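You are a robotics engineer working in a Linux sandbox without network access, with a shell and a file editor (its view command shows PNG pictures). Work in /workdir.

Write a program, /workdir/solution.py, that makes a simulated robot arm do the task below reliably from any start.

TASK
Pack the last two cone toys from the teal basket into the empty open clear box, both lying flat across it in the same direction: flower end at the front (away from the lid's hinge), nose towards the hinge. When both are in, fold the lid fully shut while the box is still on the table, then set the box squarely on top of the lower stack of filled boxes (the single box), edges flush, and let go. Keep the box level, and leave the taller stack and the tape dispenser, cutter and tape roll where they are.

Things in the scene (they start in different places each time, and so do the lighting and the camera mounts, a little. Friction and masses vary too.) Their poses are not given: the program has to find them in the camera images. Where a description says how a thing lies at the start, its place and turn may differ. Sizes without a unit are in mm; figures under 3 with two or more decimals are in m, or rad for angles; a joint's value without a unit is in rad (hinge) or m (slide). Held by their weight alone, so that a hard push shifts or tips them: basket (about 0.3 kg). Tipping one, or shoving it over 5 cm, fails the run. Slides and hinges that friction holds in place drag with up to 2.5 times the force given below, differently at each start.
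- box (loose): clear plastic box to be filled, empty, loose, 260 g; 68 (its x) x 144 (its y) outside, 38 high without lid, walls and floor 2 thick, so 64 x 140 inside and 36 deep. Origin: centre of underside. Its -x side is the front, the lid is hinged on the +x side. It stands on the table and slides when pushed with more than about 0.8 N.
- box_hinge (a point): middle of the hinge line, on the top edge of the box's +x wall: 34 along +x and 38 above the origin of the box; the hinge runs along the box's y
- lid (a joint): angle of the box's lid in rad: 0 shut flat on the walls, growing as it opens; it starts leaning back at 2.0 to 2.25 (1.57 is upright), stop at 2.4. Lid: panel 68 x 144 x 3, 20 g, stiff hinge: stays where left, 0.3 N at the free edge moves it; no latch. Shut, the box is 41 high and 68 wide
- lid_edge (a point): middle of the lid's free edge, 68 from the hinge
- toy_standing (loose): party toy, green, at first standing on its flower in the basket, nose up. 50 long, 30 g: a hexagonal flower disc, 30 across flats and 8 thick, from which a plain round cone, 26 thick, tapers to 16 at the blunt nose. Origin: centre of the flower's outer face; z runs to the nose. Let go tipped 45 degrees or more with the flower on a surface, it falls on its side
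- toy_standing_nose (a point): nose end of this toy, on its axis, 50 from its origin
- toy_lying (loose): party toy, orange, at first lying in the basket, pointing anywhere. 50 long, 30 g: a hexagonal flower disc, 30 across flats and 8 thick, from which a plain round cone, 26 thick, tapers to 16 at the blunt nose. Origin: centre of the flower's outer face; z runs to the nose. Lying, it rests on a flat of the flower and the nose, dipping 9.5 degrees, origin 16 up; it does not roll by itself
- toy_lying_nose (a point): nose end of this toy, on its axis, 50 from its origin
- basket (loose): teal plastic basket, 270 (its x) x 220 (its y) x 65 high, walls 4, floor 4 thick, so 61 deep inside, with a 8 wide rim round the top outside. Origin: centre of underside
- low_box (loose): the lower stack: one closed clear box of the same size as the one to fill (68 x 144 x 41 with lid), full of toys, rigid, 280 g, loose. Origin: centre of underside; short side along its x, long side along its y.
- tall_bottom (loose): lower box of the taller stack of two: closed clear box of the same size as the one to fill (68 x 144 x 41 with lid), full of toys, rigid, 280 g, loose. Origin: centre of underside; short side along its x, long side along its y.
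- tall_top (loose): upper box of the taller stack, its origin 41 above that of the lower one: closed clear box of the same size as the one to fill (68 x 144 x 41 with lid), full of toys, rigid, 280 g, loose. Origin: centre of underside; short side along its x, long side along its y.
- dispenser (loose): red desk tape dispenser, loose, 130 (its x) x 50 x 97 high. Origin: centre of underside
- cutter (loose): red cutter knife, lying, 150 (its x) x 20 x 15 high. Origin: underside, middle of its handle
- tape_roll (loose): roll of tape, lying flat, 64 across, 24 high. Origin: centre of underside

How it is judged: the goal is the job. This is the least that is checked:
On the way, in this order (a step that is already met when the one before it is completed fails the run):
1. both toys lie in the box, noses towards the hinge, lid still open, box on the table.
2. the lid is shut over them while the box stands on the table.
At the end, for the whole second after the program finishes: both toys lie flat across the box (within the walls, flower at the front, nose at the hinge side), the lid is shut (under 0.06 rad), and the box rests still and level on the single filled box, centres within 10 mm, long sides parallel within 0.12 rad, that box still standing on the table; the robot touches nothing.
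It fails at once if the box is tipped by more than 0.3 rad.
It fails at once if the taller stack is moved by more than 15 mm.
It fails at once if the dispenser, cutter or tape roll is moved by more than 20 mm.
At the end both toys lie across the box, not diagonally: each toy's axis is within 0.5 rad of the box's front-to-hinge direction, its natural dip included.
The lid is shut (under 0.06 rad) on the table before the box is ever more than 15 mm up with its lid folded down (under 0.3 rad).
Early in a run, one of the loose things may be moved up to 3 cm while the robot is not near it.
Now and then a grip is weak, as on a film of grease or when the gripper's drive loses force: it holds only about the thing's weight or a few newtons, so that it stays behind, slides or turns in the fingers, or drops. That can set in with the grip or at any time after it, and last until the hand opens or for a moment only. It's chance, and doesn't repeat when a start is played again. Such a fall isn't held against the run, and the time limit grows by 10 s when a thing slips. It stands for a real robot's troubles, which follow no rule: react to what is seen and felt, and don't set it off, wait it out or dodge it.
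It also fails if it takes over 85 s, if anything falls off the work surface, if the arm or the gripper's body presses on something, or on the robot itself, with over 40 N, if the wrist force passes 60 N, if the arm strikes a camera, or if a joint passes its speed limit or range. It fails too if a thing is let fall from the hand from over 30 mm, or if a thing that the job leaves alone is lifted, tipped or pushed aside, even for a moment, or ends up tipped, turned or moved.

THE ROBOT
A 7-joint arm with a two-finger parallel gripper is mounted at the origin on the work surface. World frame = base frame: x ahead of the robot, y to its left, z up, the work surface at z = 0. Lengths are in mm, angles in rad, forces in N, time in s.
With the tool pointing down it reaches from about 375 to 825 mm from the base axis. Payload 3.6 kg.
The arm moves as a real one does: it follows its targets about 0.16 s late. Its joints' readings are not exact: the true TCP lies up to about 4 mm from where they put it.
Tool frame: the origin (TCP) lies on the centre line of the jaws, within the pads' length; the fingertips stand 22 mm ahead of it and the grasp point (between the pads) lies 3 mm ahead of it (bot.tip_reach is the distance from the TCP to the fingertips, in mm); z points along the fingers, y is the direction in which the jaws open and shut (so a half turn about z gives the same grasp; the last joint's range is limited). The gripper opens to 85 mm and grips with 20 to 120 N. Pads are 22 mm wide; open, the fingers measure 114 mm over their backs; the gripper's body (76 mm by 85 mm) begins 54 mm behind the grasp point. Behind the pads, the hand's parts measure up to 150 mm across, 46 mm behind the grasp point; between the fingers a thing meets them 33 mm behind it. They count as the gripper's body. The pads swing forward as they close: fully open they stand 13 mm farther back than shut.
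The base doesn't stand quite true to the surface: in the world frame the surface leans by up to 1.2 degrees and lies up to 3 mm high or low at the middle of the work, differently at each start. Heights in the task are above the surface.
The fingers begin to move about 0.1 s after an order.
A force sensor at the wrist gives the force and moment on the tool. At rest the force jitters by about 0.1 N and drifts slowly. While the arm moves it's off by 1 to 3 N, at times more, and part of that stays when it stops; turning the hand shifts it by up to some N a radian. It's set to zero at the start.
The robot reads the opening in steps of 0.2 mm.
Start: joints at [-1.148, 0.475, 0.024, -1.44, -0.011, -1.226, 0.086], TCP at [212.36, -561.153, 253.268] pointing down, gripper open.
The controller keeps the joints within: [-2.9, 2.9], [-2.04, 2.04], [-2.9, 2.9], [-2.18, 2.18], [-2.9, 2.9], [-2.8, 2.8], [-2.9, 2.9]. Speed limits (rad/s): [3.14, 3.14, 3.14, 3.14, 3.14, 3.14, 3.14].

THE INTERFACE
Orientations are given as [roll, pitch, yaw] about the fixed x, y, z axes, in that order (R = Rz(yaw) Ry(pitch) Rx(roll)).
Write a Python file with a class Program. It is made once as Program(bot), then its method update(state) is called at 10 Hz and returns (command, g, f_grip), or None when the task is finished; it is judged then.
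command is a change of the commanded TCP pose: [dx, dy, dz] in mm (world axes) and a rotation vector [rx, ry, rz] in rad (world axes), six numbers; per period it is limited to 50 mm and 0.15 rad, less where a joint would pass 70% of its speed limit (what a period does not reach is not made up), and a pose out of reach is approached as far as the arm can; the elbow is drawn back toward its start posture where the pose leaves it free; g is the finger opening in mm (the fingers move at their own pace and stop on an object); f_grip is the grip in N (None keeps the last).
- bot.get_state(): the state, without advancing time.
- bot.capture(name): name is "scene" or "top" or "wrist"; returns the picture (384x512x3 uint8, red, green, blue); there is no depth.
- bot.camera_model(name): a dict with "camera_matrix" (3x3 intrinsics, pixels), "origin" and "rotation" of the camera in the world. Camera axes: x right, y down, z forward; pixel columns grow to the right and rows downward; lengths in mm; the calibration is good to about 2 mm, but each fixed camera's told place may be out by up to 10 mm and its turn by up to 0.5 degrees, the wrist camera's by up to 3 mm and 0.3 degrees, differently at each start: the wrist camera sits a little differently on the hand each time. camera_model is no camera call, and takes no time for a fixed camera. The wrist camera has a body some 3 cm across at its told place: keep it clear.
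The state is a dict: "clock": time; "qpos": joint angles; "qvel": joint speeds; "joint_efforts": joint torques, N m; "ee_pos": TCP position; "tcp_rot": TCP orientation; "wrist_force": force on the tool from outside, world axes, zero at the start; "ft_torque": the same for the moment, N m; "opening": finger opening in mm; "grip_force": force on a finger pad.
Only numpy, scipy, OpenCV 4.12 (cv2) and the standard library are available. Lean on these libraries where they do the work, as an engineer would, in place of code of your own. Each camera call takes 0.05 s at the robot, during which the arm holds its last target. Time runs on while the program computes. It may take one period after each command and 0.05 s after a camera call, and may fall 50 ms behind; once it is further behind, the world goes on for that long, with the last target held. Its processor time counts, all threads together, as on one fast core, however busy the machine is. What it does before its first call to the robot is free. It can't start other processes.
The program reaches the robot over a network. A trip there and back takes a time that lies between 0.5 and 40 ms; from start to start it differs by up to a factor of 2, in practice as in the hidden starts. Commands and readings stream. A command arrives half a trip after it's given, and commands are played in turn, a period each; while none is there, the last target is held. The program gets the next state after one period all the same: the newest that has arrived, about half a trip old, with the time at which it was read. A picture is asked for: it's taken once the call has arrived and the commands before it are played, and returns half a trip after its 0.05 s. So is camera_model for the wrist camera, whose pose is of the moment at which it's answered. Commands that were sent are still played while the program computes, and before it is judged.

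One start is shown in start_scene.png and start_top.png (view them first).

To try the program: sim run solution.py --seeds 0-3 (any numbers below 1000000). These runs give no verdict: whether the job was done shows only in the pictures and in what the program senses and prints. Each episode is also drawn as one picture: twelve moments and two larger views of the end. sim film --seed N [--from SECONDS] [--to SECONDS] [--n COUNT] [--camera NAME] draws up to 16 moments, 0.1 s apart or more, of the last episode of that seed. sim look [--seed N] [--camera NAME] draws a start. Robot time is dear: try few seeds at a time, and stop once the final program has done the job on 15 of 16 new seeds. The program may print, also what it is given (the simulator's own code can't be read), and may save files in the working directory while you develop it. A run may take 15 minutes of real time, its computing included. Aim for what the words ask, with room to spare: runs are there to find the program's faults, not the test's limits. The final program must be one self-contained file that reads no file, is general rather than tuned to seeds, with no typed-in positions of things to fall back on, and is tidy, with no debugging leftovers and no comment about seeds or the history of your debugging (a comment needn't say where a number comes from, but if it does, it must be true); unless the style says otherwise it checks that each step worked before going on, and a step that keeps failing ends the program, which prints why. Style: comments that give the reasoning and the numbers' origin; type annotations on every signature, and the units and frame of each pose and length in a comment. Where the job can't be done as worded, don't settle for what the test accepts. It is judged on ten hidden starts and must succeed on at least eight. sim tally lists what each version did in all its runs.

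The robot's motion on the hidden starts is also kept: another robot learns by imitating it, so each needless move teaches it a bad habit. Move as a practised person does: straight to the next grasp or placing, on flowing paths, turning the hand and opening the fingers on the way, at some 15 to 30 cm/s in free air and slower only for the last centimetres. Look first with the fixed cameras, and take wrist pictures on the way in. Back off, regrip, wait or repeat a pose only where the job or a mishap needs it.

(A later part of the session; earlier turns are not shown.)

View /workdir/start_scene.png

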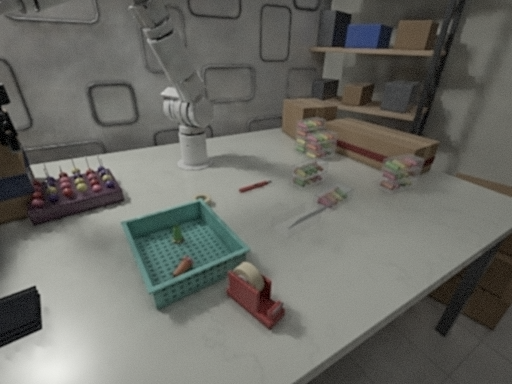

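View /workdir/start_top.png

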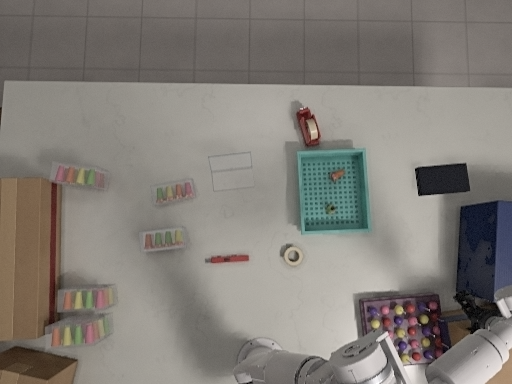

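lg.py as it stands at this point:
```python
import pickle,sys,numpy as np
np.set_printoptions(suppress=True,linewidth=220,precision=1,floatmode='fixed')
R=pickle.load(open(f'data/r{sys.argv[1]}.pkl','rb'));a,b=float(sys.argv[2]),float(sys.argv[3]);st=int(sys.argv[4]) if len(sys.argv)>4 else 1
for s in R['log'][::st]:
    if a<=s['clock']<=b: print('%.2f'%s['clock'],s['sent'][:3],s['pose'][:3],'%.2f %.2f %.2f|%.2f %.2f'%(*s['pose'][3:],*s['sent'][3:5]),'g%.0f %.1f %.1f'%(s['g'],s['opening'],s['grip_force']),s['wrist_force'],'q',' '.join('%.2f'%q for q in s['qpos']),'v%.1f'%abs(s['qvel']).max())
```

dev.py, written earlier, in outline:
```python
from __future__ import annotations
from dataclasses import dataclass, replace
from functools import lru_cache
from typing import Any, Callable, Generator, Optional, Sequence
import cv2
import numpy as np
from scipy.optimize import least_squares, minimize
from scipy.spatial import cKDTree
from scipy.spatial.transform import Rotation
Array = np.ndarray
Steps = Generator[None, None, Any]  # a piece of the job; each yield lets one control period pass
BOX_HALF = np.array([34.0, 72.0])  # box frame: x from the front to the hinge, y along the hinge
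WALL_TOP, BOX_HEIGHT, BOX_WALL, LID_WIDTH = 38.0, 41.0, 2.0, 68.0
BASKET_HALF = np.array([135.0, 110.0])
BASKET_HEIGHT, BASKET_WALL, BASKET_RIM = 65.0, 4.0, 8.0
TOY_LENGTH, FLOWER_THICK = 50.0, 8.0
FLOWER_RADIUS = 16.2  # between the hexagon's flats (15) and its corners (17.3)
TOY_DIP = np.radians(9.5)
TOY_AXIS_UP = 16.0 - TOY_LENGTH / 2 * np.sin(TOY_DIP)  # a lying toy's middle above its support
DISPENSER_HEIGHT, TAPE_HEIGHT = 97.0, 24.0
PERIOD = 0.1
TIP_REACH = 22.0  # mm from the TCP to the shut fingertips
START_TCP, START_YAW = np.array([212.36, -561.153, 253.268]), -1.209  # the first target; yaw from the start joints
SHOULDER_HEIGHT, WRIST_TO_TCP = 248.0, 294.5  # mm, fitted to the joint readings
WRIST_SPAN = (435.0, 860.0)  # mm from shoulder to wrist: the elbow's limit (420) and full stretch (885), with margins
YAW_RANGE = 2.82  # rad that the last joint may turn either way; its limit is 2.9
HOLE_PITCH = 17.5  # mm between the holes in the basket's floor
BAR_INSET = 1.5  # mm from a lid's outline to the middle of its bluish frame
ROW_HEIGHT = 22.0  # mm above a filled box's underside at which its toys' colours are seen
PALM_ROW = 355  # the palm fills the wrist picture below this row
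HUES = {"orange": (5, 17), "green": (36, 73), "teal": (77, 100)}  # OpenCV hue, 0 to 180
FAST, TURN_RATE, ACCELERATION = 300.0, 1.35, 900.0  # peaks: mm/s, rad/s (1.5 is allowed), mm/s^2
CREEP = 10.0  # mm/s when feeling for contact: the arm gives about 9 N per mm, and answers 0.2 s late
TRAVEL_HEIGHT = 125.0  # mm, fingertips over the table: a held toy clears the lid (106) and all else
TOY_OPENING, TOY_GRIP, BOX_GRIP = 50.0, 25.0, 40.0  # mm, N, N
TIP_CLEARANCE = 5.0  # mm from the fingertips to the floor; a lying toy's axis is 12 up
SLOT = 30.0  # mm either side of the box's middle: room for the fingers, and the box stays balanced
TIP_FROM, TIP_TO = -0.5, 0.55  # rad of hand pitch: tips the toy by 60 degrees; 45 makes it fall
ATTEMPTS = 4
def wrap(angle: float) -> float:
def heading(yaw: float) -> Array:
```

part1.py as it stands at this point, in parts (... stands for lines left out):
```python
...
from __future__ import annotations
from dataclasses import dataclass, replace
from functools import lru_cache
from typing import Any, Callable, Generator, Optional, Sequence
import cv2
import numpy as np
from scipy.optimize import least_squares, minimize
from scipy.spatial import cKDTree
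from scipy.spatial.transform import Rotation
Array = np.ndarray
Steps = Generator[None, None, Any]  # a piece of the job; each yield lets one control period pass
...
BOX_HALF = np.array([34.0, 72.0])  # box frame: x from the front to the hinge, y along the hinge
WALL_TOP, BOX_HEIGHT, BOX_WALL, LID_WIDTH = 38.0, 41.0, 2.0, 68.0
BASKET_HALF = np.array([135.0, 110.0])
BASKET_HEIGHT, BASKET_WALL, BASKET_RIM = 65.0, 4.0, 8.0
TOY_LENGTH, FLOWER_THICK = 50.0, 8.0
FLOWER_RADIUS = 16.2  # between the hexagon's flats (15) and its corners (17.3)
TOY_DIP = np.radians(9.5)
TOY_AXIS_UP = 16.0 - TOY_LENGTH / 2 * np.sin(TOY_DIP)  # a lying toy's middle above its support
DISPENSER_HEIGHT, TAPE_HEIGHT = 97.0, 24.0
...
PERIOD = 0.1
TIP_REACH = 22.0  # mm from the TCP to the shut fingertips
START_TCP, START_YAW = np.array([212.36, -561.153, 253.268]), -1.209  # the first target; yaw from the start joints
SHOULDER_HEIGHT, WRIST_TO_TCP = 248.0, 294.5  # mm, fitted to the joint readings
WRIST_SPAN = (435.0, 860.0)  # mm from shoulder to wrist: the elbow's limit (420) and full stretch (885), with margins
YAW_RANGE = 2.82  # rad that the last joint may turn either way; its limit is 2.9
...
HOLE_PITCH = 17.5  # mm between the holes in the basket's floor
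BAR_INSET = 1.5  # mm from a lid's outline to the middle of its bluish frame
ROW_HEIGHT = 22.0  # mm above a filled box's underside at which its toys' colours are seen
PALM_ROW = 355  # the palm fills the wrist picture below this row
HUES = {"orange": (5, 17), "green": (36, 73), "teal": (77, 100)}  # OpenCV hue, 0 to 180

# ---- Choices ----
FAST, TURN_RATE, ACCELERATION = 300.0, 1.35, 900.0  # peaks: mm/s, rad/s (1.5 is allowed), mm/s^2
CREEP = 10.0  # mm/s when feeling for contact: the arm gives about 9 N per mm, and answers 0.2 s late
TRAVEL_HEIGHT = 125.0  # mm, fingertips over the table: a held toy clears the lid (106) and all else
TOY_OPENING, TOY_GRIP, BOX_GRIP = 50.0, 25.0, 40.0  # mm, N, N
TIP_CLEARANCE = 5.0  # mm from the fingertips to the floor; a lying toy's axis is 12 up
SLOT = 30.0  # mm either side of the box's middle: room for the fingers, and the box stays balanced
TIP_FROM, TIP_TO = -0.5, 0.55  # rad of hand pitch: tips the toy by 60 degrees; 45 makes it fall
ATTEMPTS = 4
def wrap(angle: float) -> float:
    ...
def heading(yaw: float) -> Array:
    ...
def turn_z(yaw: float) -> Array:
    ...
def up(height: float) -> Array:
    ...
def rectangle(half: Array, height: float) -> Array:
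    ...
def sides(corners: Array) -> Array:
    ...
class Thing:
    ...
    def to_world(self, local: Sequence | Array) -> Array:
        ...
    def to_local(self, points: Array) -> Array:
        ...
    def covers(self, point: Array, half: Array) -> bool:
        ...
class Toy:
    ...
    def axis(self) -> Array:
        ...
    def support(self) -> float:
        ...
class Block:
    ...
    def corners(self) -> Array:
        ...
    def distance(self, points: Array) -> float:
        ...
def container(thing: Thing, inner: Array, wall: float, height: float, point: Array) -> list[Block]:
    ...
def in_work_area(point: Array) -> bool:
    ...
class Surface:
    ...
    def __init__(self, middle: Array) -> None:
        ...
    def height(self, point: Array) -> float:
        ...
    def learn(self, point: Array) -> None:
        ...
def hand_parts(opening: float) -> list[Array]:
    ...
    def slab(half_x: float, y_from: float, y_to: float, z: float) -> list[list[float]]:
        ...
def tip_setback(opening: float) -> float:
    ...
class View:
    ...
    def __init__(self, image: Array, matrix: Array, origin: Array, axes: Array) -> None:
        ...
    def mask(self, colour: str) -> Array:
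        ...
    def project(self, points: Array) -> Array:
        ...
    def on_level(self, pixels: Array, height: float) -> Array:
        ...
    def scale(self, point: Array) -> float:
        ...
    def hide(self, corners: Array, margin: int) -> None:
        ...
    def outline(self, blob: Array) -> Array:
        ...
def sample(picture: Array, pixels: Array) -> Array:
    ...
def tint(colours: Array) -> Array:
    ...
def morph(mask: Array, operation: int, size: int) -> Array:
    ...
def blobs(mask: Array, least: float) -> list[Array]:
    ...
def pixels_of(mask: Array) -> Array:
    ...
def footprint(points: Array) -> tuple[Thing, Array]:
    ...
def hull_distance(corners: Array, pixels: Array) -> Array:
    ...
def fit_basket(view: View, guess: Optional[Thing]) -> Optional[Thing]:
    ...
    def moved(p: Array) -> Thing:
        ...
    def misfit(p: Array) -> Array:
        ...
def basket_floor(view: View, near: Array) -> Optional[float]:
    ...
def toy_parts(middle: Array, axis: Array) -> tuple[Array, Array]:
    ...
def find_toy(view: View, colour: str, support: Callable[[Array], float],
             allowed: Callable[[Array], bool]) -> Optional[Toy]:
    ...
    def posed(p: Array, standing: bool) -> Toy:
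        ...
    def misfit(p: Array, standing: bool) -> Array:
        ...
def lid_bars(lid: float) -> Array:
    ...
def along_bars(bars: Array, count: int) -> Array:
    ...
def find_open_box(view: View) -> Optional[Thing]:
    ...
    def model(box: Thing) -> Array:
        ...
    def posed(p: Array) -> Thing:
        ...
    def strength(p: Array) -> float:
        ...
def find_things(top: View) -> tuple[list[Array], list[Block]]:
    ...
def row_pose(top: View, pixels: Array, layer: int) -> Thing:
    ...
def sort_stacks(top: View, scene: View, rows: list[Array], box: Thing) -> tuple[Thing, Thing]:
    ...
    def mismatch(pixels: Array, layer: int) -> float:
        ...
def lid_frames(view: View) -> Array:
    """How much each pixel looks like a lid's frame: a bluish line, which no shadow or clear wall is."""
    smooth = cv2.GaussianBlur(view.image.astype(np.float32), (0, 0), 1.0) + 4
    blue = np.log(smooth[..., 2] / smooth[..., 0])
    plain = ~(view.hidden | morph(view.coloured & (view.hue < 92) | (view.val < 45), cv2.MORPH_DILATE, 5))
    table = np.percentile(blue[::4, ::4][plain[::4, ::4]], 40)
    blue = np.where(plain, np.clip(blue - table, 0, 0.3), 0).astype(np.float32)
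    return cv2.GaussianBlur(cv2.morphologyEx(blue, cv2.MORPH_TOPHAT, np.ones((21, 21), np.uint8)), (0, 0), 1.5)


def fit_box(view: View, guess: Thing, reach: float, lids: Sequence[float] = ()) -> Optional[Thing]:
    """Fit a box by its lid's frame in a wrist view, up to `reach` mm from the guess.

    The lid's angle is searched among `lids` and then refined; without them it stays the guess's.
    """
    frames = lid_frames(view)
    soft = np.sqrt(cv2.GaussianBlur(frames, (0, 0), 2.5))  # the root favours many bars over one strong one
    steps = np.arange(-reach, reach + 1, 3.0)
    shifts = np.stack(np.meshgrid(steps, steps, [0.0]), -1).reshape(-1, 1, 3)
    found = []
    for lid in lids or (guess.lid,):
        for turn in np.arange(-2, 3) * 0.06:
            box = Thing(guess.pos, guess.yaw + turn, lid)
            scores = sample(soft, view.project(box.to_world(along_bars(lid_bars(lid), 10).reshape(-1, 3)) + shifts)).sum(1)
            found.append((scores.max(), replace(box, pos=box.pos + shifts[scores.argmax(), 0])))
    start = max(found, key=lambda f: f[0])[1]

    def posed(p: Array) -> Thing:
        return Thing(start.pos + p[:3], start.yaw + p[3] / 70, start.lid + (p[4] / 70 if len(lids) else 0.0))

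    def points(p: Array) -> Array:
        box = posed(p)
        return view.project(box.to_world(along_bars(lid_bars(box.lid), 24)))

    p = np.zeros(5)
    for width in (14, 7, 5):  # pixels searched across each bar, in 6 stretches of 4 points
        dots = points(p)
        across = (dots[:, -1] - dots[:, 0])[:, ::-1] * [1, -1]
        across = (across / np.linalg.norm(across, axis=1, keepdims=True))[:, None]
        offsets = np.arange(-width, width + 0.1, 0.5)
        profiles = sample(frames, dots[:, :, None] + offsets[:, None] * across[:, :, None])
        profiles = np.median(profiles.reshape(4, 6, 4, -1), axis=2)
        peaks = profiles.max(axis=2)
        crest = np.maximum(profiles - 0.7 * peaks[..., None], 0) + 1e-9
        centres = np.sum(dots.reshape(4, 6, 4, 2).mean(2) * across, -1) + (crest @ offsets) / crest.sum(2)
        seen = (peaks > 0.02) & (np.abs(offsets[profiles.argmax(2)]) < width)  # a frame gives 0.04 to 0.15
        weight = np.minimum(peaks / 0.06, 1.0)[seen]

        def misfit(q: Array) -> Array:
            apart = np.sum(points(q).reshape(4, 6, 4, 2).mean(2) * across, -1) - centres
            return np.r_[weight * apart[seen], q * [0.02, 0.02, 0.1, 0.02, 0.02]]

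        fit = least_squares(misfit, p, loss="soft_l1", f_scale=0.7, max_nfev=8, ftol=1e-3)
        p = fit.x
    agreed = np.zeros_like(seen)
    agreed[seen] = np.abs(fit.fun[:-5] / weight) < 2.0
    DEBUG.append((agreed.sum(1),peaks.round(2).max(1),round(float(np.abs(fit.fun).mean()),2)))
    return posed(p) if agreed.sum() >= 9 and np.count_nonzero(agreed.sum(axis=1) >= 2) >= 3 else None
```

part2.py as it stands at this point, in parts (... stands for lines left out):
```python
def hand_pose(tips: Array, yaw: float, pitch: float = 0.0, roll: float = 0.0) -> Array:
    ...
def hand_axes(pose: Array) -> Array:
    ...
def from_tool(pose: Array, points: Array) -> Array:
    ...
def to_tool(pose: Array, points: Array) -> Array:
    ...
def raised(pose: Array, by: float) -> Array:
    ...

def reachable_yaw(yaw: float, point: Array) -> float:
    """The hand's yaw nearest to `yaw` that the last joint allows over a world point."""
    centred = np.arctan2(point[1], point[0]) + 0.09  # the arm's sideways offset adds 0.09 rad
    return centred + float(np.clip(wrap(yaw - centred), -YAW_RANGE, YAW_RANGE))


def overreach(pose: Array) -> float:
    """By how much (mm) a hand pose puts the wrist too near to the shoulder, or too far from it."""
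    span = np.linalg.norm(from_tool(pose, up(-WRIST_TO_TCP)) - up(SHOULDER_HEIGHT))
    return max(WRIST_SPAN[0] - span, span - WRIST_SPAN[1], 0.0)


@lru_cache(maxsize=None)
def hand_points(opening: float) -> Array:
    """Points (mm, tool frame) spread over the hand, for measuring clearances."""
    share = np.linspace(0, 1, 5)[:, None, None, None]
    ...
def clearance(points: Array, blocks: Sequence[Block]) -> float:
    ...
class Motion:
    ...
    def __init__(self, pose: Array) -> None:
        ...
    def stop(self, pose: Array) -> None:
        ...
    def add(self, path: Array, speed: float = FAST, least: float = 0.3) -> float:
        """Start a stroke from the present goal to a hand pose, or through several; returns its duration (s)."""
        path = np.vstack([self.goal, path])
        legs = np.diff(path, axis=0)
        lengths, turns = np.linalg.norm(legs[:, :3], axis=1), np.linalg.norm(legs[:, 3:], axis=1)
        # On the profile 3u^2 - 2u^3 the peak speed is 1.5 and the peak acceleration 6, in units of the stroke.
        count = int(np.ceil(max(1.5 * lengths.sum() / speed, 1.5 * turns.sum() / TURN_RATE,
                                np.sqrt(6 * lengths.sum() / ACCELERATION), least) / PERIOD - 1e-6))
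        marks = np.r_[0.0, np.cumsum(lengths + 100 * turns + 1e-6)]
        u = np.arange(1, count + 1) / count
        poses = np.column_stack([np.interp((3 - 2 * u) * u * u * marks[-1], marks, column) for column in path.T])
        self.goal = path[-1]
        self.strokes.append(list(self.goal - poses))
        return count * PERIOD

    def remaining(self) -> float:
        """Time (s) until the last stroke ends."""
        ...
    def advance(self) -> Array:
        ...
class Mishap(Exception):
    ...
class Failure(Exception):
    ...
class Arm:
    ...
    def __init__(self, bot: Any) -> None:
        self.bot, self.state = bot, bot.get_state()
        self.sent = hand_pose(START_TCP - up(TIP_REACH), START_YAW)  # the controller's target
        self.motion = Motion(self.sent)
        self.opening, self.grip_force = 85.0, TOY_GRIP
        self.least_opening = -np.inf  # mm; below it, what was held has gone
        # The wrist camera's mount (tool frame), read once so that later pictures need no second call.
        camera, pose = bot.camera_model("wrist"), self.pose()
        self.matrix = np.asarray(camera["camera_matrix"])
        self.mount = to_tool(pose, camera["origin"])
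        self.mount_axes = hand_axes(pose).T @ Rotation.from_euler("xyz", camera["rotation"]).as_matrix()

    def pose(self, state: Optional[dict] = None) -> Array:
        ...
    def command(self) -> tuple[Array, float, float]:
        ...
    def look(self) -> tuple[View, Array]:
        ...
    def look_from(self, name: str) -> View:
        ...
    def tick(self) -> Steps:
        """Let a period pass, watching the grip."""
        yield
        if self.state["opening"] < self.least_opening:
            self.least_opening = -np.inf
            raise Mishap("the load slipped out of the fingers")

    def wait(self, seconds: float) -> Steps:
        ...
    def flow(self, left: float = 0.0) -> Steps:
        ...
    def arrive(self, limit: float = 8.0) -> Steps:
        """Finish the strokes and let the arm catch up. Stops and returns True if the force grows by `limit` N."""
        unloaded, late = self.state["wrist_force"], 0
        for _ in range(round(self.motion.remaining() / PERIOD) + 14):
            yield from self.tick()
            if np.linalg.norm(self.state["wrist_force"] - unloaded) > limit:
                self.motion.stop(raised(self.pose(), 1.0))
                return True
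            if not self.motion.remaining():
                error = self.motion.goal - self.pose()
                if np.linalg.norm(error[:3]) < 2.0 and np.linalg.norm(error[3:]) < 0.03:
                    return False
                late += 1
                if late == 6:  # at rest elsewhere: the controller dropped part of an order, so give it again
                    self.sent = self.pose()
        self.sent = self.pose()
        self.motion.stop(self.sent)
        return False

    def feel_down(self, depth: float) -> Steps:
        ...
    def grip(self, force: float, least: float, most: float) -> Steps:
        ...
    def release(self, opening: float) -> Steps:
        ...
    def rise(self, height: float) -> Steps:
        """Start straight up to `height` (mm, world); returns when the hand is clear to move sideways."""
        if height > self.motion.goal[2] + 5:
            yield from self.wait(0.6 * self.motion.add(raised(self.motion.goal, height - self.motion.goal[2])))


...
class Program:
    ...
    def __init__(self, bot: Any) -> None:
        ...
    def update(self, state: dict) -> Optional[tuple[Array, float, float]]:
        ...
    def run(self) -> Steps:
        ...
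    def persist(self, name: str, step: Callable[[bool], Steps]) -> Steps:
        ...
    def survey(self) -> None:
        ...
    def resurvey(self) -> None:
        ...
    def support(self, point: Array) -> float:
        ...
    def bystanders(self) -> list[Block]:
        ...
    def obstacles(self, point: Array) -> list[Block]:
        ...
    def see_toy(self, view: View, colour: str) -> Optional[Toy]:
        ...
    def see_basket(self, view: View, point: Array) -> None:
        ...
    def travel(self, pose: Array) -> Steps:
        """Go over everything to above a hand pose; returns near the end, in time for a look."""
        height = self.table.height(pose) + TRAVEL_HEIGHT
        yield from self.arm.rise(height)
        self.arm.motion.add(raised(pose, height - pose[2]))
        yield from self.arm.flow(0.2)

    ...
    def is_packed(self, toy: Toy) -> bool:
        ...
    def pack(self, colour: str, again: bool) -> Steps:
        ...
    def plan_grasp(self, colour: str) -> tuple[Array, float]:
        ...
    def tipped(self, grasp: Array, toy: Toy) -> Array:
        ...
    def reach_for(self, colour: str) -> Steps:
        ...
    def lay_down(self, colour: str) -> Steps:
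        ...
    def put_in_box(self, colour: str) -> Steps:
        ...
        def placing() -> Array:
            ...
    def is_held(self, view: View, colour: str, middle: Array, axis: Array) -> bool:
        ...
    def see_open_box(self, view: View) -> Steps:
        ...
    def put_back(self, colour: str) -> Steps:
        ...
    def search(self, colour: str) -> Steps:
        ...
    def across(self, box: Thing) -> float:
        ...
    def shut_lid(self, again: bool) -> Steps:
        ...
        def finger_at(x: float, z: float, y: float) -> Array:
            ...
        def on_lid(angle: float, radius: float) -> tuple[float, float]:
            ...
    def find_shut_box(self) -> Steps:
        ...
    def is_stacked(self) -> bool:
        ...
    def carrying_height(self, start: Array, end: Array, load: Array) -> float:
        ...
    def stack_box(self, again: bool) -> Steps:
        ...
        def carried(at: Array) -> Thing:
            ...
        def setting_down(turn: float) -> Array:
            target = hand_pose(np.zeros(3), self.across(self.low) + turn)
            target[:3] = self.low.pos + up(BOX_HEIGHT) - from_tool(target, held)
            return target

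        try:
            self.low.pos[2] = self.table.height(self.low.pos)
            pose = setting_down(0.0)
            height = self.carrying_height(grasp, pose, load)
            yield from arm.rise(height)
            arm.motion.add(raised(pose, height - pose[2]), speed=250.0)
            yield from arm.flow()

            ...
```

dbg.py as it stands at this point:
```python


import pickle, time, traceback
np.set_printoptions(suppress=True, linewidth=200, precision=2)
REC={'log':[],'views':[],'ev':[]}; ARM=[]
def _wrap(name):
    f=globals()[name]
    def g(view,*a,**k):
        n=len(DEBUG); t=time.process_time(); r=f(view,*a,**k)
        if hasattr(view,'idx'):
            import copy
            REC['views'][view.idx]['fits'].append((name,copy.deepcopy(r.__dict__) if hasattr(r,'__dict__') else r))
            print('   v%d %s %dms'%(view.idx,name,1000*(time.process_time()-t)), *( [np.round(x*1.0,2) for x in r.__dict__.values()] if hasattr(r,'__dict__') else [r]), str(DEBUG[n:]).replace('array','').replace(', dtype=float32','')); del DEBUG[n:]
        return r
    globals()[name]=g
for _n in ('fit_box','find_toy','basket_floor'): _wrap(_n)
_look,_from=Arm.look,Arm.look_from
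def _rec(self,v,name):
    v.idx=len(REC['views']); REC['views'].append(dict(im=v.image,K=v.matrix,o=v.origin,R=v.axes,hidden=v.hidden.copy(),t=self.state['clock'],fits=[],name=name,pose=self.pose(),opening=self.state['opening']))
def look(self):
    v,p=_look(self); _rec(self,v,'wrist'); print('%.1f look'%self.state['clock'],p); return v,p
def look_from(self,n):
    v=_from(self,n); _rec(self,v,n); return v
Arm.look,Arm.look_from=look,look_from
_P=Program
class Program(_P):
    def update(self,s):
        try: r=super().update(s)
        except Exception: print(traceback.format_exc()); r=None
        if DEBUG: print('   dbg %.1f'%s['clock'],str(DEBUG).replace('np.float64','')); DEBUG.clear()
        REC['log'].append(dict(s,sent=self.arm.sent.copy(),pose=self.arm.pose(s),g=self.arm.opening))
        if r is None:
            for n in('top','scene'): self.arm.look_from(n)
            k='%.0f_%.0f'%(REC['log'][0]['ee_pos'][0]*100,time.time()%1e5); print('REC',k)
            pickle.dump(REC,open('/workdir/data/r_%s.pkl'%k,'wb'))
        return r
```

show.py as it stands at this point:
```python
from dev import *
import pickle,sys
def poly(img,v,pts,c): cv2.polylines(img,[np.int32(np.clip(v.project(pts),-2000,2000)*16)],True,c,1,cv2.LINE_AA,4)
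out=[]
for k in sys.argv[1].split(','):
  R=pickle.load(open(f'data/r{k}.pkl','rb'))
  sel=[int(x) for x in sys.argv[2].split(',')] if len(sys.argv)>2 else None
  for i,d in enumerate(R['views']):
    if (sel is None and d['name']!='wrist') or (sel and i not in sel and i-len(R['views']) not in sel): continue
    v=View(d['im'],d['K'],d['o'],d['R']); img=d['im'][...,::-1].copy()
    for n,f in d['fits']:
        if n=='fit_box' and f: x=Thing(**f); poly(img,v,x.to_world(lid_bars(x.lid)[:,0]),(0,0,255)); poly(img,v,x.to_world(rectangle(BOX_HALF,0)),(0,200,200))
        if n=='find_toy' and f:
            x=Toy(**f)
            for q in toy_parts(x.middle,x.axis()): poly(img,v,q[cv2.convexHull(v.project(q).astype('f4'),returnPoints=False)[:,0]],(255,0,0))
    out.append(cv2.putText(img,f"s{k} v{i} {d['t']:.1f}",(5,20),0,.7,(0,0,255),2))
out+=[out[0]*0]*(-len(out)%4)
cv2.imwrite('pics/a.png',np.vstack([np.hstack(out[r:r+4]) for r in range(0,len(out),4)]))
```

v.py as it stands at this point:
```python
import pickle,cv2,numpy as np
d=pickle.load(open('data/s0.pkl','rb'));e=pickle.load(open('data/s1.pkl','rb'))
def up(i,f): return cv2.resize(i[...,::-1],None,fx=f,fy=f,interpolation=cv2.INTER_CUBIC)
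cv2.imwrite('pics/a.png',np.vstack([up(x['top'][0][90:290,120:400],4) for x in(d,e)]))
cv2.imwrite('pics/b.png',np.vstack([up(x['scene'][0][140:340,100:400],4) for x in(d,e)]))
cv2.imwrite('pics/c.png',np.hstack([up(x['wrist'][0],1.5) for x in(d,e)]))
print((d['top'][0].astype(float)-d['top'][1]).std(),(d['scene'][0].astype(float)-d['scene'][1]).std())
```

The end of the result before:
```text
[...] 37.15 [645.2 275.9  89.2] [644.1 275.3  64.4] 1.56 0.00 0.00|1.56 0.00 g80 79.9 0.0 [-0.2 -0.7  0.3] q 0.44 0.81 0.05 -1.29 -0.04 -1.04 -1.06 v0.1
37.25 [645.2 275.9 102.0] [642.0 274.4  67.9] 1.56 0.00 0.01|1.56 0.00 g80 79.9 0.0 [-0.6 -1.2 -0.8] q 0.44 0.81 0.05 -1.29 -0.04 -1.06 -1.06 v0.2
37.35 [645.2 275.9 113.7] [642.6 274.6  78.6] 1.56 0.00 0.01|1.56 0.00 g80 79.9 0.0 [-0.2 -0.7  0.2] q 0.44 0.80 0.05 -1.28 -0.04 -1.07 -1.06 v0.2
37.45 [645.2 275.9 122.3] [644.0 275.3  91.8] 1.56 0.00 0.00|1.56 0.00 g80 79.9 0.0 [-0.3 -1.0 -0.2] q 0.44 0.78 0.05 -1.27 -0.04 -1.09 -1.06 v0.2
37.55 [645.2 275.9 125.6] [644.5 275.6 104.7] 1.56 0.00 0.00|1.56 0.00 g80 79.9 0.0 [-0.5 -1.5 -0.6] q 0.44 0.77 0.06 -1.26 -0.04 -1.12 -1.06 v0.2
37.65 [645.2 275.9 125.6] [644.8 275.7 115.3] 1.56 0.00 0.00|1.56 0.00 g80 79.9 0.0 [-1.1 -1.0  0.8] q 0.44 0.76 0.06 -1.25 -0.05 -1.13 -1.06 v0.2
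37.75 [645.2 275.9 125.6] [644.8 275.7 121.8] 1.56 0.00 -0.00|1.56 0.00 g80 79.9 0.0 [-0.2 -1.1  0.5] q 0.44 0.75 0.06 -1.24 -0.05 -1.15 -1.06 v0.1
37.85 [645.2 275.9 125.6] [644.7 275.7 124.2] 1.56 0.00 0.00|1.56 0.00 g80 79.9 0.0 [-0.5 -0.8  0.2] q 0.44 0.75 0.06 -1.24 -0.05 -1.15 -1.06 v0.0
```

```bash
cd /workdir; python3 lg.py 0 23 27.8 | cut -c1-125; sim film --seed 0 --from 24.3 --to 28.8 --n 12 --camera wrist
```

```text
23.14 [509.9  94.3 133.2] [508.4  93.4 112.4] 0.09 0.00 0.00|0.11 0.00 g50 50.0 0.0 [-0.5  0.2 -0.2] q 0.39 0.49 -0.16 -1.79 
23.24 [511.3  95.2 133.2] [508.3  93.1 121.4] 0.09 0.00 0.00|0.15 0.00 g50 50.0 0.0 [-1.1 -0.2  0.3] q 0.39 0.48 -0.16 -1.78 
23.34 [513.5  96.6 133.2] [509.0  93.4 128.6] 0.10 0.00 -0.00|0.21 0.00 g50 50.0 0.0 [-0.5  0.0  0.3] q 0.39 0.47 -0.16 -1.77
23.44 [516.4  98.5 133.2] [509.8  94.8 131.5] 0.13 0.00 -0.00|0.29 0.00 g50 50.0 0.0 [-1.0  0.3  0.0] q 0.38 0.46 -0.15 -1.77
23.54 [519.9 100.7 133.1] [511.4  96.0 132.3] 0.18 0.00 -0.00|0.39 0.00 g50 50.0 0.0 [-0.4  0.0 -0.2] q 0.37 0.46 -0.13 -1.77
23.64 [523.8 103.2 133.1] [513.7  97.6 132.5] 0.24 0.00 -0.00|0.50 0.00 g50 50.0 0.0 [-1.2 -0.2 -0.2] q 0.36 0.46 -0.11 -1.76
23.74 [528.0 106.0 133.1] [516.7  99.5 132.6] 0.33 0.00 -0.00|0.62 0.00 g50 50.0 0.0 [-0.8  0.3 -0.3] q 0.34 0.46 -0.09 -1.76
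23.84 [532.5 108.9 133.0] [520.4 101.8 133.2] 0.43 0.00 -0.00|0.75 0.00 g50 50.0 0.0 [-0.3 -0.3  0.1] q 0.33 0.46 -0.06 -1.75
23.94 [537.1 111.8 133.0] [524.5 104.4 134.0] 0.55 -0.00 -0.00|0.88 0.00 g50 50.0 0.0 [ 0.0 -0.4 -0.0] q 0.31 0.46 -0.03 -1.7
24.04 [541.7 114.8 132.9] [529.1 107.2 135.2] 0.67 -0.00 -0.00|1.01 0.00 g50 50.0 0.0 [-1.6 -0.0 -0.4] q 0.29 0.46 -0.00 -1.7
24.14 [546.2 117.7 132.9] [533.6 110.1 135.6] 0.79 -0.00 -0.00|1.14 0.00 g50 50.0 0.0 [-0.7 -0.2  0.3] q 0.27 0.46 0.03 -1.73
24.24 [550.4 120.4 132.9] [538.2 113.1 135.7] 0.92 -0.00 -0.00|1.26 0.00 g50 50.0 0.0 [ 0.3 -0.5  0.2] q 0.25 0.47 0.06 -1.73
24.34 [554.3 122.9 132.8] [542.7 116.0 135.7] 1.05 -0.00 -0.00|1.37 0.00 g50 50.0 0.0 [-0.6 -1.2  0.6] q 0.23 0.47 0.09 -1.72
24.44 [557.8 125.2 132.8] [547.1 118.8 135.7] 1.17 -0.00 -0.00|1.47 0.00 g50 50.0 0.0 [-1.5 -1.3  0.1] q 0.22 0.47 0.11 -1.71
24.54 [560.7 127.0 132.8] [551.2 121.4 135.7] 1.29 -0.00 -0.00|1.55 0.00 g50 50.0 0.0 [-0.8 -0.8  0.5] q 0.20 0.48 0.14 -1.70
24.64 [562.9 128.4 132.8] [554.9 123.8 135.7] 1.40 -0.00 -0.00|1.61 0.00 g50 50.0 0.0 [-1.0 -0.4  0.1] q 0.19 0.48 0.16 -1.70
24.74 [564.3 129.3 129.4] [558.2 125.8 135.7] 1.49 -0.00 -0.00|1.65 0.00 g50 50.0 0.0 [-1.3 -1.3 -0.2] q 0.18 0.49 0.17 -1.69
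24.84 [564.8 129.7 121.1] [560.9 127.5 135.5] 1.56 -0.00 -0.01|1.66 0.00 g50 50.0 0.0 [ 0.2 -0.9 -0.1] q 0.17 0.49 0.19 -1.68
24.94 [564.8 129.7 110.2] [562.4 128.6 133.8] 1.62 0.00 -0.00|1.66 0.00 g50 50.0 0.0 [-0.4 -0.6  0.2] q 0.17 0.50 0.19 -1.68 
25.04 [564.8 129.7  99.3] [564.2 129.2 128.9] 1.65 0.00 -0.00|1.66 0.00 g50 50.0 0.0 [-0.7 -1.4 -0.1] q 0.17 0.50 0.19 -1.68 
25.14 [564.8 129.7  91.0] [566.7 130.3 120.0] 1.66 -0.00 -0.01|1.66 0.00 g50 50.0 0.0 [-0.5 -0.9  0.6] q 0.17 0.52 0.19 -1.68
25.24 [563.2 129.5  88.4] [566.0 129.5 108.3] 1.66 -0.00 -0.00|1.66 0.00 g50 50.0 0.0 [ 0.1 -2.1  0.3] q 0.18 0.53 0.18 -1.69
25.34 [558.9 129.1  90.6] [565.3 129.0  98.0] 1.66 0.00 -0.00|1.66 0.00 g50 50.0 0.0 [-0.8 -1.0 -0.7] q 0.19 0.55 0.17 -1.70 
25.44 [552.2 128.5  93.9] [563.8 129.0  91.8] 1.66 0.00 -0.00|1.66 0.00 g50 50.0 0.0 [-0.3 -0.6 -0.8] q 0.19 0.56 0.16 -1.71 
25.54 [543.5 127.7  98.2] [560.6 128.9  89.3] 1.66 0.00 0.00|1.66 0.00 g50 50.0 0.0 [ 0.3 -0.9 -0.2] q 0.20 0.56 0.15 -1.71 -
25.64 [533.1 126.7 102.2] [555.0 128.4  89.5] 1.66 0.00 0.00|1.66 0.00 g50 50.0 0.3 [ 0.4 -0.6 -0.1] q 0.21 0.55 0.14 -1.73 -
25.74 [520.6 125.5 103.5] [547.8 127.8  93.5] 1.66 0.00 0.00|1.66 0.00 g50 50.0 0.1 [-0.1 -0.6 -0.1] q 0.21 0.53 0.14 -1.74 -
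25.84 [507.5 124.3 102.1] [538.7 127.1  98.1] 1.66 0.00 0.00|1.66 0.00 g50 50.0 0.1 [ 0.2 -1.0 -0.2] q 0.22 0.51 0.13 -1.76 -
25.94 [494.7 123.1  97.8] [527.8 126.1 101.3] 1.66 0.00 0.00|1.66 0.00 g50 50.0 0.1 [ 0.5 -1.1  0.0] q 0.23 0.49 0.12 -1.79 -
26.04 [483.4 122.1  91.0] [515.6 125.0 101.9] 1.66 0.00 -0.00|1.66 0.00 g50 50.0 0.2 [-0.2 -1.4  0.8] q 0.24 0.47 0.11 -1.82 
26.14 [474.5 121.2  82.2] [503.0 123.9  99.7] 1.66 0.00 -0.00|1.66 0.00 g50 50.0 0.2 [ 0.4 -1.3 -0.4] q 0.26 0.46 0.10 -1.86 
26.24 [468.0 120.6  72.9] [491.1 122.9  94.7] 1.66 0.00 -0.00|1.66 0.00 g50 50.0 0.2 [-1.0 -1.0  1.1] q 0.27 0.45 0.09 -1.89 
26.34 [464.2 120.3  64.1] [480.8 121.9  87.5] 1.66 0.00 -0.00|1.66 0.00 g50 50.0 0.1 [-0.3 -1.2  0.3] q 0.28 0.44 0.08 -1.92 
26.44 [462.2 120.1  56.8] [473.2 121.3  80.2] 1.66 -0.00 -0.00|1.66 0.00 g50 50.0 0.1 [-0.1 -1.2  0.1] q 0.29 0.44 0.07 -1.95
26.54 [461.5 120.0  52.0] [467.8 120.8  72.1] 1.66 -0.00 -0.00|1.66 0.00 g50 50.0 0.1 [-0.4 -0.5 -0.0] q 0.30 0.45 0.06 -1.97
26.64 [461.2 120.0  50.3] [464.0 120.3  63.5] 1.66 -0.00 -0.00|1.66 0.00 g50 50.0 0.1 [-0.7 -0.2  0.1] q 0.31 0.46 0.05 -1.99
26.74 [461.2 120.0  50.3] [462.0 119.9  56.7] 1.66 0.00 -0.00|1.66 0.00 g50 50.0 0.1 [-0.7 -1.0 -0.2] q 0.31 0.47 0.05 -1.99 
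26.84 [461.2 120.0  50.3] [461.1 119.8  52.6] 1.66 0.00 0.00|1.66 0.00 g50 50.0 0.1 [-1.1 -0.9  0.0] q 0.32 0.48 0.04 -2.00 -
26.94 [461.2 120.0  49.3] [460.8 119.8  50.9] 1.66 0.00 0.00|1.66 0.00 g50 50.0 0.1 [-0.6 -0.4  0.1] q 0.32 0.48 0.04 -2.00 -
27.04 [461.2 120.0  48.3] [460.8 119.8  50.3] 1.66 0.00 -0.00|1.66 0.00 g50 50.0 0.1 [-0.4 -0.6  0.4] q 0.32 0.48 0.03 -2.00 
27.14 [461.2 120.0  47.3] [460.6 119.7  49.5] 1.66 0.00 -0.00|1.66 0.00 g50 50.0 0.1 [-0.1 -0.8 -0.0] q 0.33 0.49 0.03 -2.00 
27.24 [461.2 120.0  46.3] [460.2 119.5  48.4] 1.66 0.00 0.00|1.66 0.00 g50 50.0 0.1 [-0.1 -0.3  0.2] q 0.33 0.49 0.03 -2.00 -
27.34 [461.2 120.0  45.3] [459.9 119.4  47.3] 1.66 0.00 0.00|1.66 0.00 g50 50.0 0.1 [-0.0 -0.5 -0.0] q 0.33 0.49 0.02 -2.00 -
27.44 [461.2 120.0  44.3] [459.6 119.3  46.3] 1.66 0.00 0.00|1.66 0.00 g50 50.0 0.1 [-0.2 -0.7  0.4] q 0.34 0.49 0.02 -2.00 -
27.54 [461.2 120.0  43.3] [459.5 119.3  45.2] 1.66 0.00 0.00|1.66 0.00 g50 50.0 0.1 [-0.4 -0.7  0.3] q 0.34 0.50 0.01 -2.00 -
27.64 [461.2 120.0  42.3] [459.5 119.3  44.6] 1.66 0.00 0.00|1.66 0.00 g50 50.0 2.2 [-1.3 -0.4  4.3] q 0.34 0.50 0.01 -2.00 -
27.74 [459.6 119.3  47.1] [459.6 119.3  44.2] 1.66 0.00 0.00|1.66 0.00 g50 50.0 5.9 [-3.6 -0.6 11.6] q 0.35 0.50 0.01 -1.99 -
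picture: /workdir/pics/part_0_0.png
```

View /workdir/pics/part_0_0.png

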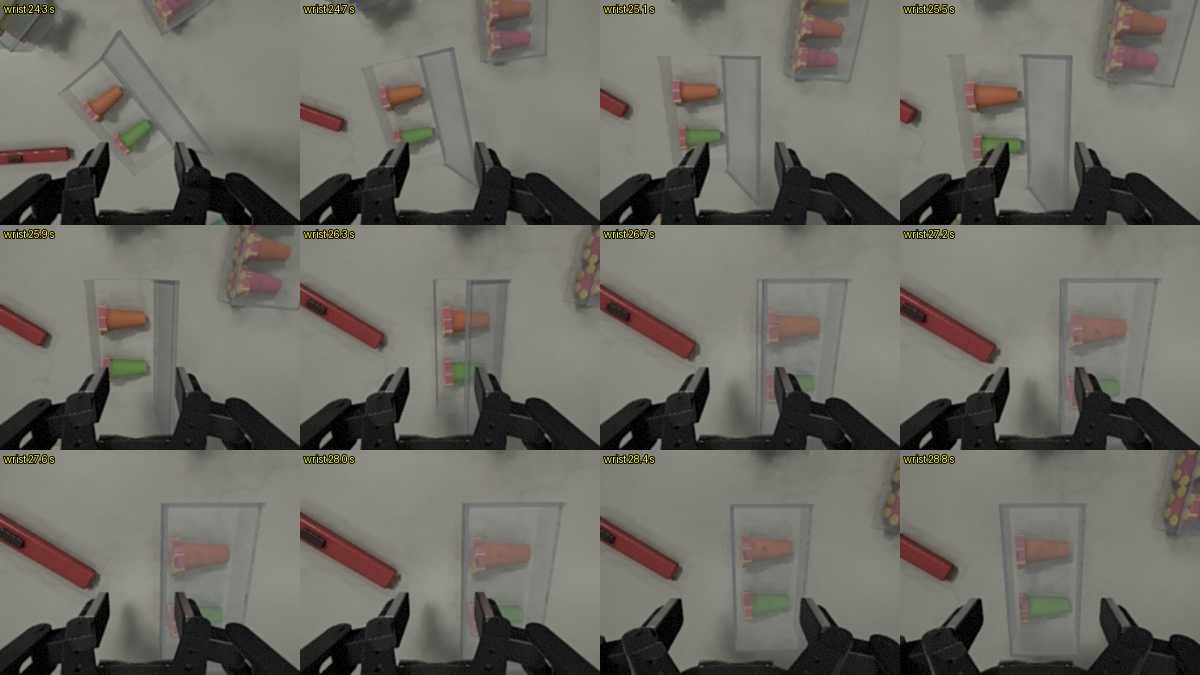

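```bash
cd /workdir; python3 - <<'E'
s=open('part1.py').read()
a=s.index("    smooth = cv2.GaussianBlur(view.image.astype(np.float32), (0, 0), 1.0) + 4"); b=s.index("def fit_box")
s=s[:a]+'''    red, green, blue = cv2.split(np.log(cv2.GaussianBlur(view.image.astype(np.float32), (0, 0), 1.0) + 4))
    bluish, greenish = blue - red, green - (red + blue) / 2
    table = (~view.hidden & ~view.coloured)[::4, ::4]
    bluish, greenish = (part - np.median(part[::4, ::4][table]) for part in (bluish, greenish))
    other = view.hidden | morph((bluish < -0.05) | (np.abs(greenish) > 0.055) | (view.val < 45), cv2.MORPH_DILATE, 7)
    # A line stands out from the plain pixels round it. Toys are left out, or the gaps between them would count.
    kernel = np.ones((21, 21), np.uint8)
    ground = cv2.dilate(np.where(other, np.float32(-1), cv2.erode(np.where(other, np.float32(1), bluish), kernel)), kernel)
    lines = np.clip(bluish - np.maximum(ground, 0), 0, 0.2)
    return cv2.GaussianBlur(np.where(other, np.float32(0), lines), (0, 0), 1.5)


'''+s[b:]
s=s.replace("    return posed(p) if agreed.sum() >= 9 and np.count_nonzero(agreed.sum(axis=1) >= 2) >= 3 else None",
"""    bars = agreed.sum(axis=1)  # three bars fix the pose; one of them is then a short one
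    return posed(p) if bars.sum() >= 9 and np.count_nonzero(bars >= 2) >= 3 else None""")
s=s.replace("FAST, TURN_RATE, ACCELERATION = 300.0, 1.35, 900.0  # peaks: mm/s, rad/s (1.5 is allowed), mm/s^2",
"""FAST, ACCELERATION, RAMP = 300.0, 1000.0, 0.55  # mm/s, mm/s^2, and s to get up to speed
TURN_RATE, JOINT_RATE = 1.42, 1.8  # rad/s of the hand and of a joint; the controller cuts at 1.5 and 2.2""")
open('part1.py','w').write(s)

s=open('part2.py').read()
a=s.index("        lengths, turns = np.linalg.norm(legs"); b=s.index("        self.goal = path[-1]")
s=s[:a]+'''        lengths, turns = np.linalg.norm(legs[:, :3], axis=1), np.linalg.norm(legs[:, 3:], axis=1)
        # The last joint makes up the base's swing, and near the base a lean swings it by 1.3 times the lean.
        swing = np.diff(np.arctan2(path[:, 1], path[:, 0]))
        joint = np.sum(np.abs(legs[:, 3] - swing) + 1.3 * np.abs(legs[:, 4:]).sum(axis=1))
        cruise = max(lengths.sum() / speed, turns.sum() / TURN_RATE, joint / JOINT_RATE)
        duration = max(cruise + min(cruise, RAMP), np.sqrt(2 * np.pi * lengths.sum() / ACCELERATION), least)
        count = int(np.ceil(duration / PERIOD - 0.2))
        # The speed rises and falls on half a cosine wave.
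        times = np.arange(count) + 0.5
        speeds = 1 - np.cos(np.pi * np.minimum(np.minimum(times, count - times) / min(count / 2, RAMP / PERIOD), 1))
        marks = np.r_[0.0, np.cumsum(lengths + 100 * turns + 1e-6)]
        poses = np.column_stack([np.interp(np.cumsum(speeds) / speeds.sum() * marks[-1], marks, part) for part in path.T])
'''+s[b:]
s=s.replace('''def overreach(pose: Array) -> float:
    """By how much (mm) a hand pose puts the wrist too near to the shoulder, or too far from it."""
    span = np.linalg.norm(from_tool(pose, up(-WRIST_TO_TCP)) - up(SHOULDER_HEIGHT))
    return max(WRIST_SPAN[0] - span, span - WRIST_SPAN[1], 0.0)
''','''def wrist_span(pose: Array) -> float:
    """The distance (mm) from shoulder to wrist at a hand pose."""
    return float(np.linalg.norm(from_tool(pose, up(-WRIST_TO_TCP)) - up(SHOULDER_HEIGHT)))


def overreach(pose: Array) -> float:
    """By how much (mm) a hand pose puts the wrist too near to the shoulder, or too far from it."""
    span = wrist_span(pose)
    return max(WRIST_SPAN[0] - span, span - WRIST_SPAN[1], 0.0)


def free_path(start: Array, end: Array) -> Array:
    """Hand poses along a straight line, bowed away from the base only if the elbow would fold too far."""
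    line, shares = np.linspace(start, end, 13)[1:], np.linspace(0, 1, 13)[1:, None]
    outward = np.r_[(start + end)[:2] / np.linalg.norm((start + end)[:2]), np.zeros(4)]
    least = min(wrist_span(start), wrist_span(end), WRIST_SPAN[0] + 25) - 3
    for bow in range(0, 81, 10):
        path = line + bow * 4 * shares * (1 - shares) * outward
        if min(map(wrist_span, path)) >= least:
            break
    return path
''')
s=s.replace('''        self.arm.motion.add(raised(pose, height - pose[2]))
        yield from self.arm.flow(0.2)
''','''        self.arm.motion.add(free_path(self.arm.motion.goal, raised(pose, height - pose[2])))
        yield from self.arm.flow(0.2)
        if self.arm.limited:
            yield from self.arm.arrive()
''')
s=s.replace('''        self.least_opening = -np.inf  # mm; below it, what was held has gone
''','''        self.least_opening = -np.inf  # mm; below it, what was held has gone
        self.limited = False  # a joint met a limit, so the controller's target may differ from `sent`
''')
s=s.replace('''        yield
        if self.state["opening"] <''','''        yield
        joints = np.abs(self.state["qpos"])
        self.limited |= bool(np.abs(self.state["qvel"]).max() > 2.1 or joints[3] > 2.16 or joints[6] > 2.88)
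        if self.state["opening"] <''')
s=s.replace('''                    return False
                late += 1
                if late == 6:''','''                    self.limited = False
                    return False
                late += 1
                if late == 6:''')
s=s.replace("0.6 * self.motion.add(","0.55 * self.motion.add(")
s=s.replace('''            arm.motion.add(raised(pose, height - pose[2]), speed=250.0)
            yield from arm.flow()
''','''            # The camera is over the box's end. From 28 mm short, the low lid's end shows beyond the carried one.
            arm.motion.add(free_path(arm.motion.goal, np.r_[pose[:2] - 28 * heading(pose[3])[:2], height, pose[3:]]))
            yield from arm.flow()
''')
open('part2.py','w').write(s)

s=open('dbg.py').read()
s=s.replace('''class Program(_P):
''','''class Program(_P):
    def run(self):
        yield from super().run()
        arm=self.arm; g=arm.motion.goal.copy()
        arm.motion.add(g+np.r_[self.low.to_world([-120,-45,0])-self.low.pos,0,0,0]+[0,0,45,0,0,0]); yield from arm.arrive(); yield from arm.wait(0.2)
        v,_=arm.look(); a=fit_box(v,self.box,12)
        if a:
            for bar in a.to_world(lid_bars(0.0)): v.hide(bar,6)
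            b=fit_box(v,replace(a,pos=a.pos-up(41)),30)
            if b: print('CHECK',b.to_local(a.pos),round(wrap(a.yaw-b.yaw),3))
''')
open('dbg.py','w').write(s)
E
cat part1.py part2.py > dev.py; cat > t5.py <<'E'
from dev import *
import pickle,sys
np.set_printoptions(suppress=True,linewidth=200,precision=2)
out=[]
for k in sys.argv[1].split(','):
  R=pickle.load(open(f'data/r{k}.pkl','rb'))
  for i,d in enumerate(R['views']):
    fs=[f for n,f in d['fits'] if n=='fit_box']
    if not fs or (len(sys.argv)>2 and str(i) not in sys.argv[2].split(',')): continue
    v=View(d['im'],d['K'],d['o'],d['R']); v.hidden=d['hidden'].copy()
    for f in fs:
        out.append(np.clip(lid_frames(v)*2500,0,255).astype(np.uint8))
        if not f: continue
        g=Thing(**f); x=fit_box(v,g,30,(g.lid,) if g.lid else ()); print(k,i,g.pos,x and (x.pos,round(float(x.yaw),3),round(float(x.lid),2)),DEBUG[-1])
        if x:
            for bar in x.to_world(lid_bars(0.)): v.hide(bar,11)
out+=[out[0]*0]*(-len(out)%4)
cv2.imwrite('pics/b.png',np.vstack([np.hstack(out[r:r+4]) for r in range(0,len(out),4)]))
E
python3 t5.py 0
```

View /workdir/pics/b.png

```text
0 3 [508.35 124.13   7.76] (array([508.37, 124.13,   7.78]), 0.095, 2.13) (array([6, 6, 0, 6]), array([0.06, 0.06, 0.02, 0.06], dtype=float32), 0.16)
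0 8 [507.1  123.9    8.21] (array([507.11, 123.9 ,   8.24]), 0.093, 2.15) (array([6, 5, 0, 6]), array([0.07, 0.05, 0.01, 0.06], dtype=float32), 0.18)
0 9 [508.77 124.42   9.03] (array([508.79, 124.41,   9.03]), 0.093, 2.12) (array([6, 5, 1, 6]), array([0.07, 0.05, 0.02, 0.07], dtype=float32), 0.19)
0 10 [511.08 123.96   5.86] (array([511.08, 123.96,   5.86]), 0.097, 0.0) (array([6, 6, 3, 4]), array([0.08, 0.07, 0.04, 0.06], dtype=float32), 0.18)
0 11 [508.38 122.93   5.31] (array([508.41, 122.95,   5.38]), 0.097, 0.0) (array([6, 6, 6, 6]), array([0.06, 0.06, 0.03, 0.05], dtype=float32), 0.13)
0 12 [645.55 248.71  75.45] (array([645.42, 248.66,  75.58]), -0.005, 0.0) (array([4, 6, 2, 0]), array([0.08, 0.08, 0.05, 0.  ], dtype=float32), 0.31)
0 12 [647.3  276.92   8.54] None (array([2, 0, 6, 0]), array([0.03, 0.02, 0.04, 0.  ], dtype=float32), 0.08)
0 13 [646.41 276.22  49.16] (array([646.44, 276.23,  49.23]), -0.005, 0.0) (array([6, 6, 3, 6]), array([0.06, 0.07, 0.03, 0.04], dtype=float32), 0.28)
```

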